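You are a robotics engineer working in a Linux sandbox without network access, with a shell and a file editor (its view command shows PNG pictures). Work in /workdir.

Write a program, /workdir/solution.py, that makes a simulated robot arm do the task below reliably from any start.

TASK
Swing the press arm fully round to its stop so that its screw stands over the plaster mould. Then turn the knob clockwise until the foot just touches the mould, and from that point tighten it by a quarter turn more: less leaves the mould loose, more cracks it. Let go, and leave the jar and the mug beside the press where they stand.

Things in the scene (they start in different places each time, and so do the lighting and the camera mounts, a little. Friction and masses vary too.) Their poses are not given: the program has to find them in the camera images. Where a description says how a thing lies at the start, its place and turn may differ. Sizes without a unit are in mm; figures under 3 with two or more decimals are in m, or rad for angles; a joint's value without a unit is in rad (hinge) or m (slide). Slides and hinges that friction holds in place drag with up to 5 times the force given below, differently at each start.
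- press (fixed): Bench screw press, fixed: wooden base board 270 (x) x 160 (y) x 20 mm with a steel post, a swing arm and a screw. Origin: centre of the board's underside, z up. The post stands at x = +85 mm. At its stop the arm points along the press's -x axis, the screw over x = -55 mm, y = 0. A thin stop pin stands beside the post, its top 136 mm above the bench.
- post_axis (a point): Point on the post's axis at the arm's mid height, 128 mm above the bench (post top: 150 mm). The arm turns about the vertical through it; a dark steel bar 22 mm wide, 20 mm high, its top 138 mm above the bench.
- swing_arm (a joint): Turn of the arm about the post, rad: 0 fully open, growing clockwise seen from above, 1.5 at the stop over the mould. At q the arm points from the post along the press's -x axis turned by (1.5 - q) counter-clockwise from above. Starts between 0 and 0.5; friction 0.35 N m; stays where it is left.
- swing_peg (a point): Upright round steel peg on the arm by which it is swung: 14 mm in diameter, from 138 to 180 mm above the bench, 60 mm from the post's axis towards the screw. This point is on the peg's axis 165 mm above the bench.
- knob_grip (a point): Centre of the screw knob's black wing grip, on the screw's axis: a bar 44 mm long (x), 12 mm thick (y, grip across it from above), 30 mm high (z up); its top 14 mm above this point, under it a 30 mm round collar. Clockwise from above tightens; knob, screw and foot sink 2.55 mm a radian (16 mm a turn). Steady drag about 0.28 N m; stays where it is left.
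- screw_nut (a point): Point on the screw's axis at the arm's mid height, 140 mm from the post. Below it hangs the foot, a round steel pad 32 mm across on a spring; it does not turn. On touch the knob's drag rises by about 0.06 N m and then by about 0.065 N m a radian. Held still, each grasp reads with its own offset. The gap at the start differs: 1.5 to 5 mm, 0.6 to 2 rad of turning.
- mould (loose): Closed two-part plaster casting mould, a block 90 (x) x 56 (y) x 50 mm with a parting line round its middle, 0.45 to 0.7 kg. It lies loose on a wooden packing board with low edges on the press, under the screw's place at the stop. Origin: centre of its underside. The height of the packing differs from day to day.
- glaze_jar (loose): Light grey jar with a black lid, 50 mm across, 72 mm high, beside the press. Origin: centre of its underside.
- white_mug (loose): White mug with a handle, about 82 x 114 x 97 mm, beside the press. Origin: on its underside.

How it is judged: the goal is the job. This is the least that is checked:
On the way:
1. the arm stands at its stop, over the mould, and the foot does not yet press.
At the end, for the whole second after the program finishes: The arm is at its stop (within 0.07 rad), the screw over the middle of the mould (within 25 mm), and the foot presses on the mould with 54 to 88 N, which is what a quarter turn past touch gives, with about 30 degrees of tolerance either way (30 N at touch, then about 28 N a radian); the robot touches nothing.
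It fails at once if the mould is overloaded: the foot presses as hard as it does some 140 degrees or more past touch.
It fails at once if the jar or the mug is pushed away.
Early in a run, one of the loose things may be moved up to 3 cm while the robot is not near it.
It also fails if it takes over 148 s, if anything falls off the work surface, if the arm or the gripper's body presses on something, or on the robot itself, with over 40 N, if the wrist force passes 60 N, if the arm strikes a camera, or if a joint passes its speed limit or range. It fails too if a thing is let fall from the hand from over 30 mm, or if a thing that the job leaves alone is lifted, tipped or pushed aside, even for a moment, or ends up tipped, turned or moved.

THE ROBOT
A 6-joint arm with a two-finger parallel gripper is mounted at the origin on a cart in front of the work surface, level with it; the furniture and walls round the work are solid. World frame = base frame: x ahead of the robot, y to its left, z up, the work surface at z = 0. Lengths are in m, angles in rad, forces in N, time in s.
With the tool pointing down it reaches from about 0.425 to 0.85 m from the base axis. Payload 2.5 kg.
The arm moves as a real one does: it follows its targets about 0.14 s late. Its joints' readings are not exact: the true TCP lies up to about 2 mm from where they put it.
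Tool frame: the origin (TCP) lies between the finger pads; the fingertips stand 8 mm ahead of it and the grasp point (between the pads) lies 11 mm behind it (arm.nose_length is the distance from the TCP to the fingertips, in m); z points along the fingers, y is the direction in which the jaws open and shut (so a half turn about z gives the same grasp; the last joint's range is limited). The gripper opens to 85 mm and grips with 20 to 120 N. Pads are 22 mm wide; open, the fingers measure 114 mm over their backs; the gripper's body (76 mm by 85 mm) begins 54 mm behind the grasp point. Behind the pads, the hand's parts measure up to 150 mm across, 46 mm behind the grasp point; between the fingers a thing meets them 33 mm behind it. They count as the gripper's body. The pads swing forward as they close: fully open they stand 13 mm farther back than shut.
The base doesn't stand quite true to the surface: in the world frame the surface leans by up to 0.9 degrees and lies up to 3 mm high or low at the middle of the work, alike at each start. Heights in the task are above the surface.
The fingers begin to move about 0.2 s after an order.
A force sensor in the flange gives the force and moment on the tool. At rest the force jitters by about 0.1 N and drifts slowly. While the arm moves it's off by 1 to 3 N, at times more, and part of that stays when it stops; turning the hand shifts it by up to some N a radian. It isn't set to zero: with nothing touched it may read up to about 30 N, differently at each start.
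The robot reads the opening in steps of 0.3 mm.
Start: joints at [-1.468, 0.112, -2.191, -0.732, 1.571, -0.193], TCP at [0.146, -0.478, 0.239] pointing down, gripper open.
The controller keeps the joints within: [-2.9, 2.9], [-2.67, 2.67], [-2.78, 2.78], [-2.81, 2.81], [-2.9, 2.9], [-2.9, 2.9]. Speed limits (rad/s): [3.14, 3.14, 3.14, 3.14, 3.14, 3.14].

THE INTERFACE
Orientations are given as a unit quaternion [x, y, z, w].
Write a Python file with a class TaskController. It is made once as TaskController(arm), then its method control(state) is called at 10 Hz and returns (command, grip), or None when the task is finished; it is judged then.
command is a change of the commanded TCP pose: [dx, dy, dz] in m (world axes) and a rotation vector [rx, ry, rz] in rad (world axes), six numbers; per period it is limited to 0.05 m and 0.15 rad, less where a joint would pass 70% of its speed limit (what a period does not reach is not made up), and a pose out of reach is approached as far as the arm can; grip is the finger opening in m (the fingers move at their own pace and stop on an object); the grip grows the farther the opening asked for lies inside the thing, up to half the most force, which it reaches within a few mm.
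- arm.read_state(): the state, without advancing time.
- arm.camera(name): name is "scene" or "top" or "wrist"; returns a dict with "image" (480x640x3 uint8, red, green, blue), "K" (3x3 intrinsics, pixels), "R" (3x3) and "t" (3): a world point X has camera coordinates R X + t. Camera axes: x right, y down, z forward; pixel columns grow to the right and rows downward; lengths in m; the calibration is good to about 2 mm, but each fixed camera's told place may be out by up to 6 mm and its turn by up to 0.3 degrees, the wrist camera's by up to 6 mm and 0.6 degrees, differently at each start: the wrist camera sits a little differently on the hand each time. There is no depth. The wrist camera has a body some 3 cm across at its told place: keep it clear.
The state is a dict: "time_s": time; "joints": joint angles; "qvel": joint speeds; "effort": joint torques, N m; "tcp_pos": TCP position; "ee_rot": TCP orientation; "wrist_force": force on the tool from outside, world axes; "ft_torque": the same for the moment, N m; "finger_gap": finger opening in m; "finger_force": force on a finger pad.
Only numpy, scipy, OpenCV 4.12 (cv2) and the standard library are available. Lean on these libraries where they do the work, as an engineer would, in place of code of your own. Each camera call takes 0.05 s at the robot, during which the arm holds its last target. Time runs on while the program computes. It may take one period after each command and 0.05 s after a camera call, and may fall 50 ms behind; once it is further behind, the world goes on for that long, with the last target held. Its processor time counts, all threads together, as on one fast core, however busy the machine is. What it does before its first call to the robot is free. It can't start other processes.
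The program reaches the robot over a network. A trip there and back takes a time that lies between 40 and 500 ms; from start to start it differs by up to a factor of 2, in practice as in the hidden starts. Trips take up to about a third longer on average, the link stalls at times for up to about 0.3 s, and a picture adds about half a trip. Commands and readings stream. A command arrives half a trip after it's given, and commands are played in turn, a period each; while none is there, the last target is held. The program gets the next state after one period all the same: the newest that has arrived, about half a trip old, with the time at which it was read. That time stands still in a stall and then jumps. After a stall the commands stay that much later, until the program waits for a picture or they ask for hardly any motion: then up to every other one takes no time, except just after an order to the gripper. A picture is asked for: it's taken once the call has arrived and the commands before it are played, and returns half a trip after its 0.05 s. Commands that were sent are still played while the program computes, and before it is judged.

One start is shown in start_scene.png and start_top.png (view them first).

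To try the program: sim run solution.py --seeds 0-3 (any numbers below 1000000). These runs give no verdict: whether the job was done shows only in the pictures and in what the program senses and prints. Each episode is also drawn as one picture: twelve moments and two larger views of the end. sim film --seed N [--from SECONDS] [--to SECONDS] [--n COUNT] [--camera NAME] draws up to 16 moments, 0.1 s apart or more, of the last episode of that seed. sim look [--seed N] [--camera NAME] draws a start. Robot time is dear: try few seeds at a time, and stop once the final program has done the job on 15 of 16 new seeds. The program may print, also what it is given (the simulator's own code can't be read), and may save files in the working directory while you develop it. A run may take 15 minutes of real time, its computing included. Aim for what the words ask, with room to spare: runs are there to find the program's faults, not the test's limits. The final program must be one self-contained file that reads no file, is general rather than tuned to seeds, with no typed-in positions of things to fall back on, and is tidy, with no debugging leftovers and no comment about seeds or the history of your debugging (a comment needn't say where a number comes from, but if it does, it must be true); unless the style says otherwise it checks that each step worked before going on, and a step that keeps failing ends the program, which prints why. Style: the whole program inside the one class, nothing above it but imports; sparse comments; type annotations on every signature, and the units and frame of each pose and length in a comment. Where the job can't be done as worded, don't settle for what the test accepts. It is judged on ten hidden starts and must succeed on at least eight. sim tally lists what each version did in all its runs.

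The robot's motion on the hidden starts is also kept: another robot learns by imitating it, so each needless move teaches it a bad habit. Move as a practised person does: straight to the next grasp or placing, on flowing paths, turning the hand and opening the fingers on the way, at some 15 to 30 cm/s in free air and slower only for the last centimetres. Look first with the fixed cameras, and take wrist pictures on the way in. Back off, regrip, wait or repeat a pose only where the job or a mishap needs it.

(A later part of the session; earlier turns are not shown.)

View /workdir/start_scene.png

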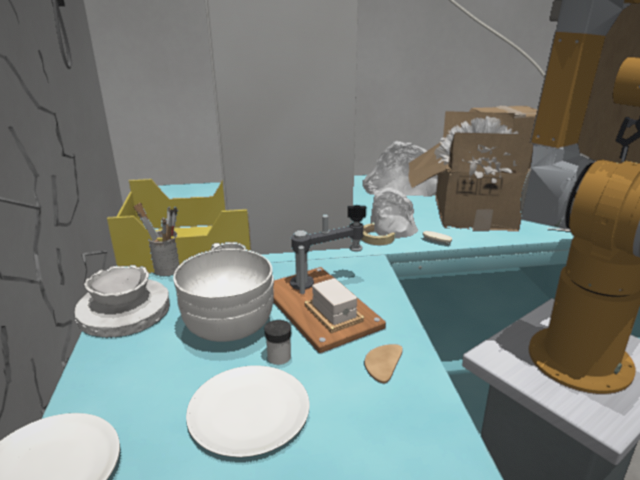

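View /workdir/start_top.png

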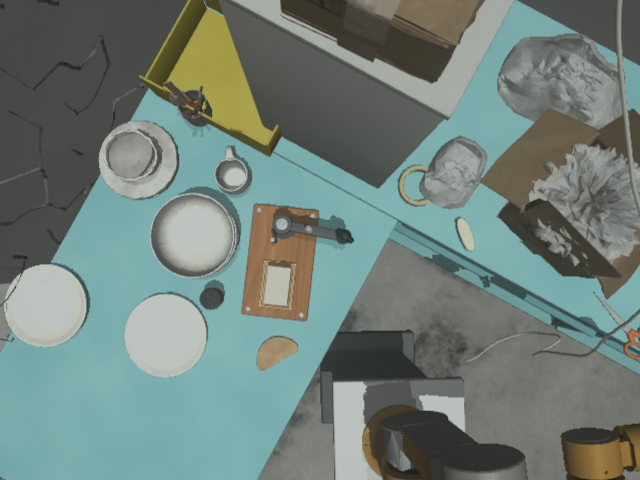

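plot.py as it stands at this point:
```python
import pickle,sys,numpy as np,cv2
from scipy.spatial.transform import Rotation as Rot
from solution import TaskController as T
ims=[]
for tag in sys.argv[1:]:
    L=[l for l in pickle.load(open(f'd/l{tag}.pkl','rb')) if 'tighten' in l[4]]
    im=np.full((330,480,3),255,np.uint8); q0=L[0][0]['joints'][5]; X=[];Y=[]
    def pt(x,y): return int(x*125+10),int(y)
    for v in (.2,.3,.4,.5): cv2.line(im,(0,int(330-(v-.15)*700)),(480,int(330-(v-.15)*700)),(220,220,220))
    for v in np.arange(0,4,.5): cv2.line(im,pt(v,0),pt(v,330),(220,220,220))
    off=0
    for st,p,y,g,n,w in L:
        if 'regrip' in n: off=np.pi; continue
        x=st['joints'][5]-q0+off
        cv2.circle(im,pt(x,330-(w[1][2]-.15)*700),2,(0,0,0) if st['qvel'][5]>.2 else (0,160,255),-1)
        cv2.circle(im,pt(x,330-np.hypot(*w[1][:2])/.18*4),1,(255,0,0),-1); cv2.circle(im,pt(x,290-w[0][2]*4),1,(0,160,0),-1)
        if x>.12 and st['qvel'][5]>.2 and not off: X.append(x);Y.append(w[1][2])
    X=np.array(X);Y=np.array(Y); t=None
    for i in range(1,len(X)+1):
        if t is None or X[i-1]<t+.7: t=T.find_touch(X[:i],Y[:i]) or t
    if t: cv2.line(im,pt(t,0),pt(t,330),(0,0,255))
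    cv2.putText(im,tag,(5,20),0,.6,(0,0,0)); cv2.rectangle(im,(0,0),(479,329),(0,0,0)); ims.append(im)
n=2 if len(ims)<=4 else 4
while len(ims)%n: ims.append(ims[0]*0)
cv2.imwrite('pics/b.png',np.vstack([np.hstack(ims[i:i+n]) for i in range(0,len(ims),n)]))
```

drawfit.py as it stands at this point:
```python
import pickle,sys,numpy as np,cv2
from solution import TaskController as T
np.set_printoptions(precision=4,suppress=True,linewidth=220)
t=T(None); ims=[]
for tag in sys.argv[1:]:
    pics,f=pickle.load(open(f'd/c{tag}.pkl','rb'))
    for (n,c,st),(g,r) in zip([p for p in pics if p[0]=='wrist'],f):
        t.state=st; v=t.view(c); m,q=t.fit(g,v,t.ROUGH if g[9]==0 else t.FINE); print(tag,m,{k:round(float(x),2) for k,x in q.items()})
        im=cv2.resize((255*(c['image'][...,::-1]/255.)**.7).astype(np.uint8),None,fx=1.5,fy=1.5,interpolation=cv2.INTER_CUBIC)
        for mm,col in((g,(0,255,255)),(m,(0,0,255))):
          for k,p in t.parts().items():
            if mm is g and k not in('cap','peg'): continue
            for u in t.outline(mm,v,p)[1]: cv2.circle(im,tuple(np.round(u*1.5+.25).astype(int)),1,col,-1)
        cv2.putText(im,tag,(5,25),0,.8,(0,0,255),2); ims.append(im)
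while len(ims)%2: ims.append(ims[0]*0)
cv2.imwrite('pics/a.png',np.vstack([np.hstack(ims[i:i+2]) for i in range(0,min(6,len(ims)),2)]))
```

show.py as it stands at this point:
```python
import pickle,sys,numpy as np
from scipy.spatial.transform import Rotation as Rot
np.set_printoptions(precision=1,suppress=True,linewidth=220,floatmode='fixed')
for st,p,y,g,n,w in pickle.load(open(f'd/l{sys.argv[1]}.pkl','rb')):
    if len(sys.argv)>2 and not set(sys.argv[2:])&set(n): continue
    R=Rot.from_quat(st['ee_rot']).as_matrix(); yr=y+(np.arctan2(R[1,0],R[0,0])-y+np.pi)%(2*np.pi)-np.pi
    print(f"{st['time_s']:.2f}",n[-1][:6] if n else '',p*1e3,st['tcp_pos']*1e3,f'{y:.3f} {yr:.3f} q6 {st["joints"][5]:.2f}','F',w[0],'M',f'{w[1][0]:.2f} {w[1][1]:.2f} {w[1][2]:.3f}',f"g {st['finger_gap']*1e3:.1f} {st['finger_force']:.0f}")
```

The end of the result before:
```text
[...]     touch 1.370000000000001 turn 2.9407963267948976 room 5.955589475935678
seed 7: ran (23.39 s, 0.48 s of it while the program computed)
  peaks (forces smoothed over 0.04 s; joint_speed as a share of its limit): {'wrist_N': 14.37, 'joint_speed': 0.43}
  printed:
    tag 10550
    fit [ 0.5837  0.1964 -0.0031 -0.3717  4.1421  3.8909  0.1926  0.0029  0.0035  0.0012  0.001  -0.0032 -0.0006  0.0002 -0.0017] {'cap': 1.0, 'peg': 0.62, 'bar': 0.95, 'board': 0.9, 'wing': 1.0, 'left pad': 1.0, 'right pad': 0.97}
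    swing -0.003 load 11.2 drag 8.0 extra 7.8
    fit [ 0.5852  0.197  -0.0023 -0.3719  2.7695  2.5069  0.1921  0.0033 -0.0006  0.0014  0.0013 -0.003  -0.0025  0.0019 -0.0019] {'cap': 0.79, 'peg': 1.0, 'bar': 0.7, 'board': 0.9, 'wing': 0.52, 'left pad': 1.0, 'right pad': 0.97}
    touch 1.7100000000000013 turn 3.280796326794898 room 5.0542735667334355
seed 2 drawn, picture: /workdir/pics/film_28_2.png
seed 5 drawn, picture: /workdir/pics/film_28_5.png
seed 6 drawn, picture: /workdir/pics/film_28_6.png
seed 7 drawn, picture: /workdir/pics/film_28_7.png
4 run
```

```bash
cd /workdir; python3 plot.py 80666 2675 97100 10550;  python3 drawfit.py 80666 2675 >/dev/null; python3 show.py 2675 tighten | cut -c1-150; python3 show.py 97100 swing | sed -n 20,55p
```

View /workdir/pics/b.png

View /workdir/pics/a.png

```text
15.84 tighte [420.6 226.6 176.0] [420.6 226.8 177.0] 3.122 3.153 q6 -2.86 F [-0.1  0.5  0.1] M 0.14 0.11 0.250 g 10.6 63
15.95 tighte [420.6 226.6 175.8] [420.6 226.8 177.0] 3.062 3.153 q6 -2.86 F [-0.1  0.9  0.7] M 0.20 -0.02 0.245 g 10.6 63
16.04 tighte [420.6 226.6 175.7] [420.6 226.8 176.9] 3.002 3.153 q6 -2.86 F [-0.7  0.6  2.9] M 0.15 0.13 0.243 g 10.6 63
16.14 tighte [420.6 226.6 175.6] [420.6 226.8 176.9] 2.942 3.153 q6 -2.86 F [-1.2  0.6  4.2] M 0.14 0.21 0.252 g 10.6 64
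16.25 tighte [420.5 226.6 175.4] [420.6 226.8 176.9] 2.882 3.153 q6 -2.86 F [-1.5  0.5  4.9] M 0.17 0.25 0.271 g 10.6 64
16.31 tighte [420.5 226.6 175.3] [420.6 226.8 176.9] 2.822 3.153 q6 -2.86 F [-1.2  0.5  5.4] M 0.18 0.28 0.259 g 10.6 64
16.45 tighte [420.5 226.6 175.2] [420.6 226.8 176.8] 2.762 3.128 q6 -2.84 F [-0.4  0.8  6.1] M 0.23 0.22 0.279 g 10.6 64
16.52 tighte [420.5 226.6 175.1] [420.6 226.8 176.8] 2.702 3.099 q6 -2.81 F [-0.4  0.7  6.0] M 0.22 0.23 0.307 g 10.6 64
16.63 tighte [420.5 226.6 175.0] [420.6 226.8 176.6] 2.642 3.035 q6 -2.74 F [-0.4  1.4  5.8] M 0.28 0.17 0.333 g 10.6 64
16.73 tighte [420.5 226.6 174.9] [420.6 226.9 176.5] 2.582 2.981 q6 -2.69 F [1.3 1.4 5.4] M 0.32 0.10 0.357 g 10.6 64
16.82 tighte [420.5 226.7 174.8] [420.6 226.9 176.3] 2.522 2.921 q6 -2.63 F [1.6 1.5 5.2] M 0.34 0.00 0.358 g 10.6 64
16.86 tighte [420.5 226.7 174.6] [420.6 226.9 176.3] 2.462 2.901 q6 -2.61 F [2.4 1.6 5.2] M 0.38 -0.06 0.386 g 10.6 64
17.01 tighte [420.5 226.7 174.5] [420.6 226.9 176.1] 2.402 2.811 q6 -2.52 F [4.7 2.8 5.0] M 0.47 -0.27 0.432 g 10.6 64
17.15 tighte [420.5 226.7 174.4] [420.5 226.9 175.9] 2.342 2.726 q6 -2.43 F [6.8 2.0 3.4] M 0.54 -0.48 0.479 g 10.6 64
17.25 tighte [420.6 226.7 174.3] [420.5 227.0 175.7] 2.282 2.666 q6 -2.37 F [7.6 2.7 3.2] M 0.62 -0.62 0.516 g 10.6 64
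17.35 tighte [420.6 226.8 174.1] [420.5 227.0 175.6] 2.222 2.606 q6 -2.31 F [8.2 2.7 2.2] M 0.65 -0.75 0.542 g 10.6 63
17.41 tighte [420.6 226.8 174.0] [420.5 227.0 175.5] 2.162 2.571 q6 -2.28 F [8.9 2.8 1.9] M 0.66 -0.83 0.554 g 10.6 63
17.51 tighte [420.7 226.8 173.8] [420.5 227.0 175.3] 2.102 2.511 q6 -2.22 F [10.3  2.4  1.1] M 0.71 -0.95 0.588 g 10.6 63
17.61 tighte [420.7 226.8 173.7] [420.5 227.0 175.2] 2.042 2.451 q6 -2.16 F [10.5  2.7  0.5] M 0.74 -1.04 0.606 g 10.6 63
17.74 tighte [420.7 226.9 173.5] [420.5 227.1 175.0] 1.982 2.371 q6 -2.08 F [12.3  2.2 -0.6] M 0.72 -1.16 0.653 g 10.6 63
17.85 tighte [420.8 226.9 173.4] [420.6 227.1 174.8] 1.922 2.306 q6 -2.01 F [12.4  1.4 -0.0] M 0.73 -1.21 0.682 g 10.6 63
17.94 tighte [420.8 226.9 173.2] [420.6 227.1 174.7] 1.862 2.251 q6 -1.96 F [13.3  1.4 -0.2] M 0.72 -1.24 0.714 g 10.6 63
18.05 tighte [420.9 226.9 173.1] [420.6 227.1 174.5] 1.802 2.186 q6 -1.89 F [14.2  1.6  0.9] M 0.68 -1.23 0.726 g 10.6 63
18.15 tighte [420.9 227.0 172.9] [420.6 227.1 174.4] 1.742 2.126 q6 -1.83 F [13.8  0.3  0.7] M 0.65 -1.23 0.766 g 10.6 63
18.25 tighte [421.0 227.0 172.8] [420.6 227.2 174.2] 1.682 2.066 q6 -1.77 F [14.5  0.2 -0.0] M 0.63 -1.23 0.792 g 10.6 63
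18.33 tighte [421.0 227.0 172.6] [420.7 227.2 174.1] 1.622 2.016 q6 -1.72 F [14.1  0.2  0.9] M 0.59 -1.18 0.792 g 10.6 63
18.43 tighte [421.1 227.0 172.5] [420.7 227.2 173.9] 1.562 1.956 q6 -1.66 F [15.2 -0.8  1.3] M 0.55 -1.15 0.824 g 10.6 63
18.51 tighte [421.1 227.1 172.3] [420.8 227.3 173.9] 1.502 1.911 q6 -1.62 F [14.6 -2.5  2.0] M 0.47 -0.98 0.872 g 10.6 64
18.65 tighte [421.2 227.1 172.2] [420.8 227.3 173.7] 1.442 1.826 q6 -1.53 F [13.8 -3.3  3.0] M 0.33 -0.85 0.950 g 10.6 64
18.73 tighte [421.2 227.1 172.1] [420.9 227.3 173.6] 1.382 1.777 q6 -1.48 F [14.3 -4.0  3.4] M 0.28 -0.84 0.973 g 10.6 64
18.84 tighte [421.2 227.1 172.0] [420.9 227.4 173.4] 1.322 1.712 q6 -1.42 F [14.2 -4.4  3.5] M 0.21 -0.79 0.992 g 10.6 64
18.93 tighte [421.2 227.1 171.8] [420.9 227.4 173.3] 1.262 1.657 q6 -1.36 F [14.2 -5.2  3.7] M 0.14 -0.75 1.007 g 10.6 64
19.02 tighte [421.3 227.1 171.7] [421.0 227.4 173.2] 1.202 1.602 q6 -1.31 F [14.1 -6.0  3.7] M 0.09 -0.73 1.041 g 10.6 64
19.12 tighte [421.3 227.1 171.6] [421.0 227.4 173.0] 1.142 1.542 q6 -1.25 F [14.4 -6.8  3.4] M 0.05 -0.72 1.054 g 10.6 64
19.24 tighte [421.3 227.1 171.4] [421.1 227.4 172.9] 1.082 1.472 q6 -1.18 F [14.8 -7.3  3.7] M 0.02 -0.73 1.053 g 10.6 64
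19.32 tighte [421.4 227.1 171.3] [421.1 227.4 172.8] 1.022 1.427 q6 -1.13 F [14.6 -8.6  3.6] M -0.03 -0.75 1.085 g 10.6 64
19.42 tighte [421.4 227.1 171.2] [421.1 227.4 172.6] 0.962 1.367 q6 -1.07 F [14.7 -9.4  4.2] M -0.08 -0.76 1.098 g 10.6 65
19.55 tighte [421.4 227.1 171.1] [421.1 227.4 172.4] 0.902 1.287 q6 -0.99 F [15.7 -9.9  3.2] M -0.10 -0.90 1.117 g 10.6 65
19.62 tighte [421.5 227.1 170.9] [421.2 227.4 172.3] 0.842 1.247 q6 -0.95 F [15.3 -9.4  3.1] M -0.12 -0.92 1.115 g 10.6 65
19.72 tighte [421.5 227.1 170.8] [421.2 227.4 172.2] 0.782 1.187 q6 -0.89 F [ 15.4 -10.6   2.8] M -0.16 -0.95 1.122 g 10.6 65
19.85 tighte [421.5 227.1 170.7] [421.2 227.4 172.0] 0.722 1.107 q6 -0.81 F [ 15.4 -11.6   2.4] M -0.21 -0.98 1.120 g 10.6 65
19.93 tighte [421.6 227.1 170.5] [421.2 227.4 171.9] 0.662 1.057 q6 -0.76 F [ 15.8 -13.1   2.4] M -0.25 -1.01 1.131 g 10.6 65
20.03 tighte [421.6 227.1 170.4] [421.3 227.4 171.7] 0.618 0.997 q6 -0.70 F [ 15.5 -13.8   2.3] M -0.29 -1.04 1.133 g 10.6 65
20.14 tighte [421.7 227.0 170.4] [421.3 227.4 171.6] 0.602 0.932 q6 -0.64 F [ 15.1 -14.1   1.6] M -0.30 -1.07 1.109 g 10.6 65
20.16 tighte [421.7 227.0 170.4] [421.3 227.4 171.6] 0.602 0.922 q6 -0.63 F [ 15.0 -14.4   1.8] M -0.32 -1.06 1.121 g 10.6 65
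20.26 tighte [421.7 227.0 170.4] [421.3 227.4 171.4] 0.602 0.862 q6 -0.57 F [ 14.7 -15.2   1.9] M -0.39 -1.06 1.123 g 10.6 65
20.45 tighte [421.8 227.0 170.4] [421.4 227.4 171.1] 0.602 0.747 q6 -0.45 F [ 14.4 -16.0   1.7] M -0.49 -1.07 1.121 g 10.6 65
7.00 swing [523.1 299.8 146.1] [552.1 273.2 148.1] 1.017 1.446 q6 -1.14 F [-8.9  2.4  2.1] M 0.05 0.19 -0.162 g 84.9 0
7.13 swing [519.9 305.9 145.7] [545.5 275.9 146.9] 0.942 1.386 q6 -1.07 F [11.1  4.3 -9.6] M 0.71 -2.99 0.178 g 84.9 10
7.22 swing [517.1 312.3 145.5] [540.5 278.7 146.7] 0.867 1.323 q6 -1.00 F [ 7.0  2.6 -6.7] M 0.03 -2.33 -0.080 g 84.9 8
7.31 swing [516.0 317.4 145.9] [536.6 281.8 146.7] 0.792 1.262 q6 -0.93 F [ 8.4  1.7 -6.4] M -0.12 -2.45 -0.085 g 84.9 9
7.42 swing [515.1 322.8 146.3] [532.4 286.4 146.6] 0.717 1.174 q6 -0.84 F [ 7.5  0.4 -5.0] M -0.50 -2.38 -0.120 g 84.9 8
7.52 swing [514.7 328.2 146.6] [529.7 290.2 146.6] 0.642 1.105 q6 -0.76 F [ 6.8 -2.2 -5.6] M -0.69 -2.30 -0.161 g 84.9 8
7.63 swing [514.5 333.7 146.9] [526.7 295.3 146.6] 0.567 1.017 q6 -0.66 F [ 6.8 -3.2 -5.2] M -1.00 -2.26 -0.192 g 84.9 9
7.73 swing [514.7 337.9 147.1] [523.7 300.2 146.5] 0.510 0.941 q6 -0.57 F [ 5.4 -5.6 -3.6] M -1.40 -2.10 -0.274 g 84.9 9
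7.83 swing [515.0 340.3 147.3] [520.9 305.5 146.5] 0.476 0.865 q6 -0.49 F [ 2.0 -7.5 -4.1] M -1.86 -1.56 -0.424 g 84.9 8
7.88 swing [515.1 341.8 147.4] [520.2 307.5 146.5] 0.456 0.833 q6 -0.45 F [ 1.9 -7.9 -3.6] M -1.92 -1.57 -0.420 g 84.9 9
7.96 swing [515.0 342.1 147.4] [519.2 311.6 146.5] 0.455 0.770 q6 -0.38 F [ 0.9 -9.3 -3.9] M -2.12 -1.40 -0.462 g 84.9 9
8.13 swing [514.9 342.4 147.4] [517.8 320.2 146.4] 0.455 0.638 q6 -0.24 F [ -3.1 -11.7  -2.1] M -2.65 -0.85 -0.585 g 84.9 9
8.22 swing [514.7 342.7 147.4] [517.4 324.2 146.4] 0.455 0.578 q6 -0.17 F [ -5.5 -12.9  -0.6] M -3.01 -0.43 -0.688 g 84.9 9
8.32 swing [514.6 342.9 147.4] [517.2 328.3 146.4] 0.455 0.519 q6 -0.10 F [ -8.3 -14.0   1.4] M -3.31 0.04 -0.812 g 84.9 9
8.40 swing [514.4 343.3 147.4] [517.2 330.8 146.4] 0.455 0.485 q6 -0.07 F [ -9.8 -14.2   2.0] M -3.44 0.29 -0.873 g 84.9 9
8.49 swing [514.3 343.5 147.4] [517.2 332.5 146.3] 0.455 0.460 q6 -0.04 F [-10.8 -14.7   2.7] M -3.53 0.47 -0.901 g 84.9 9
8.62 swing [514.2 343.8 147.4] [517.1 333.6 146.4] 0.455 0.448 q6 -0.02 F [-11.4 -14.9   3.1] M -3.55 0.54 -0.902 g 84.9 9
8.73 swing [514.1 344.0 147.4] [517.0 333.9 146.4] 0.455 0.446 q6 -0.02 F [-11.4 -14.8   3.3] M -3.56 0.55 -0.912 g 84.9 9
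8.82 swing [514.0 344.2 147.4] [516.9 334.1 146.3] 0.455 0.445 q6 -0.02 F [-11.9 -14.8   3.2] M -3.61 0.62 -0.930 g 84.9 9
8.93 swing [513.9 344.4 147.4] [516.7 334.4 146.3] 0.455 0.445 q6 -0.02 F [-12.1 -15.2   3.6] M -3.67 0.68 -0.958 g 84.9 9
8.98 swing [513.8 344.7 147.4] [516.7 334.5 146.3] 0.455 0.445 q6 -0.02 F [-12.7 -15.2   4.0] M -3.70 0.72 -0.965 g 84.9 9
9.12 swing [513.7 344.9 147.4] [516.4 334.9 146.3] 0.455 0.445 q6 -0.02 F [-13.0 -15.8   4.2] M -3.76 0.82 -0.997 g 84.9 9
9.22 swing [513.6 345.1 147.4] [516.3 335.1 146.3] 0.455 0.445 q6 -0.02 F [-13.5 -15.9   4.4] M -3.81 0.88 -1.015 g 84.9 9
9.30 swing [513.5 345.4 147.4] [516.2 335.3 146.3] 0.455 0.445 q6 -0.02 F [-13.8 -16.3   4.5] M -3.83 0.89 -1.027 g 84.9 9
9.35 swing [513.3 345.6 147.4] [516.1 335.4 146.3] 0.455 0.445 q6 -0.02 F [-13.4 -16.2   4.4] M -3.85 0.92 -1.035 g 84.9 9
9.48 swing [513.2 345.8 147.4] [516.1 335.4 146.3] 0.455 0.444 q6 -0.02 F [-12.9 -16.9   4.1] M -3.95 0.86 -1.021 g 84.9 10
9.59 swing [513.1 346.0 147.4] [516.1 335.4 146.3] 0.455 0.444 q6 -0.02 F [-13.0 -17.4   4.5] M -4.03 0.81 -1.018 g 84.9 10
9.71 swing [513.0 346.3 147.4] [516.1 335.4 146.2] 0.455 0.444 q6 -0.02 F [-12.8 -17.7   4.2] M -4.11 0.75 -1.020 g 84.9 10
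9.76 swing [512.9 346.5 147.4] [516.1 335.4 146.2] 0.455 0.444 q6 -0.02 F [-12.5 -18.2   4.5] M -4.15 0.73 -1.030 g 84.9 10
9.92 follow [514.5 343.2 148.1] [516.1 335.4 146.2] 0.455 0.443 q6 -0.01 F [-12.1 -18.9   3.8] M -4.27 0.65 -1.022 g 84.9 11
10.03 follow [517.0 338.0 152.7] [516.1 335.4 146.2] 0.455 0.443 q6 -0.01 F [-11.5 -19.4   4.2] M -4.34 0.59 -1.019 g 84.9 11
10.12 follow [519.0 333.3 162.7] [516.1 335.4 146.2] 0.453 0.443 q6 -0.01 F [-11.4 -19.6   4.1] M -4.43 0.56 -1.024 g 84.9 11
10.21 follow [520.0 329.5 177.2] [516.1 335.4 146.2] 0.448 0.443 q6 -0.01 F [-11.2 -20.4   3.9] M -4.49 0.51 -1.024 g 84.9 12
10.32 follow [519.2 325.6 195.5] [516.1 335.4 146.1] 0.436 0.443 q6 -0.01 F [-11.0 -20.8   3.5] M -4.57 0.45 -1.032 g 84.9 12
10.40 follow [516.0 320.9 213.4] [516.1 335.4 146.1] 0.419 0.443 q6 -0.01 F [-10.8 -20.9   4.0] M -4.61 0.42 -1.017 g 84.9 12
10.48 follow [509.8 314.1 229.6] [516.1 335.4 146.1] 0.397 0.443 q6 -0.01 F [-11.7 -19.3   4.7] M -4.45 0.57 -1.035 g 84.9 11
```

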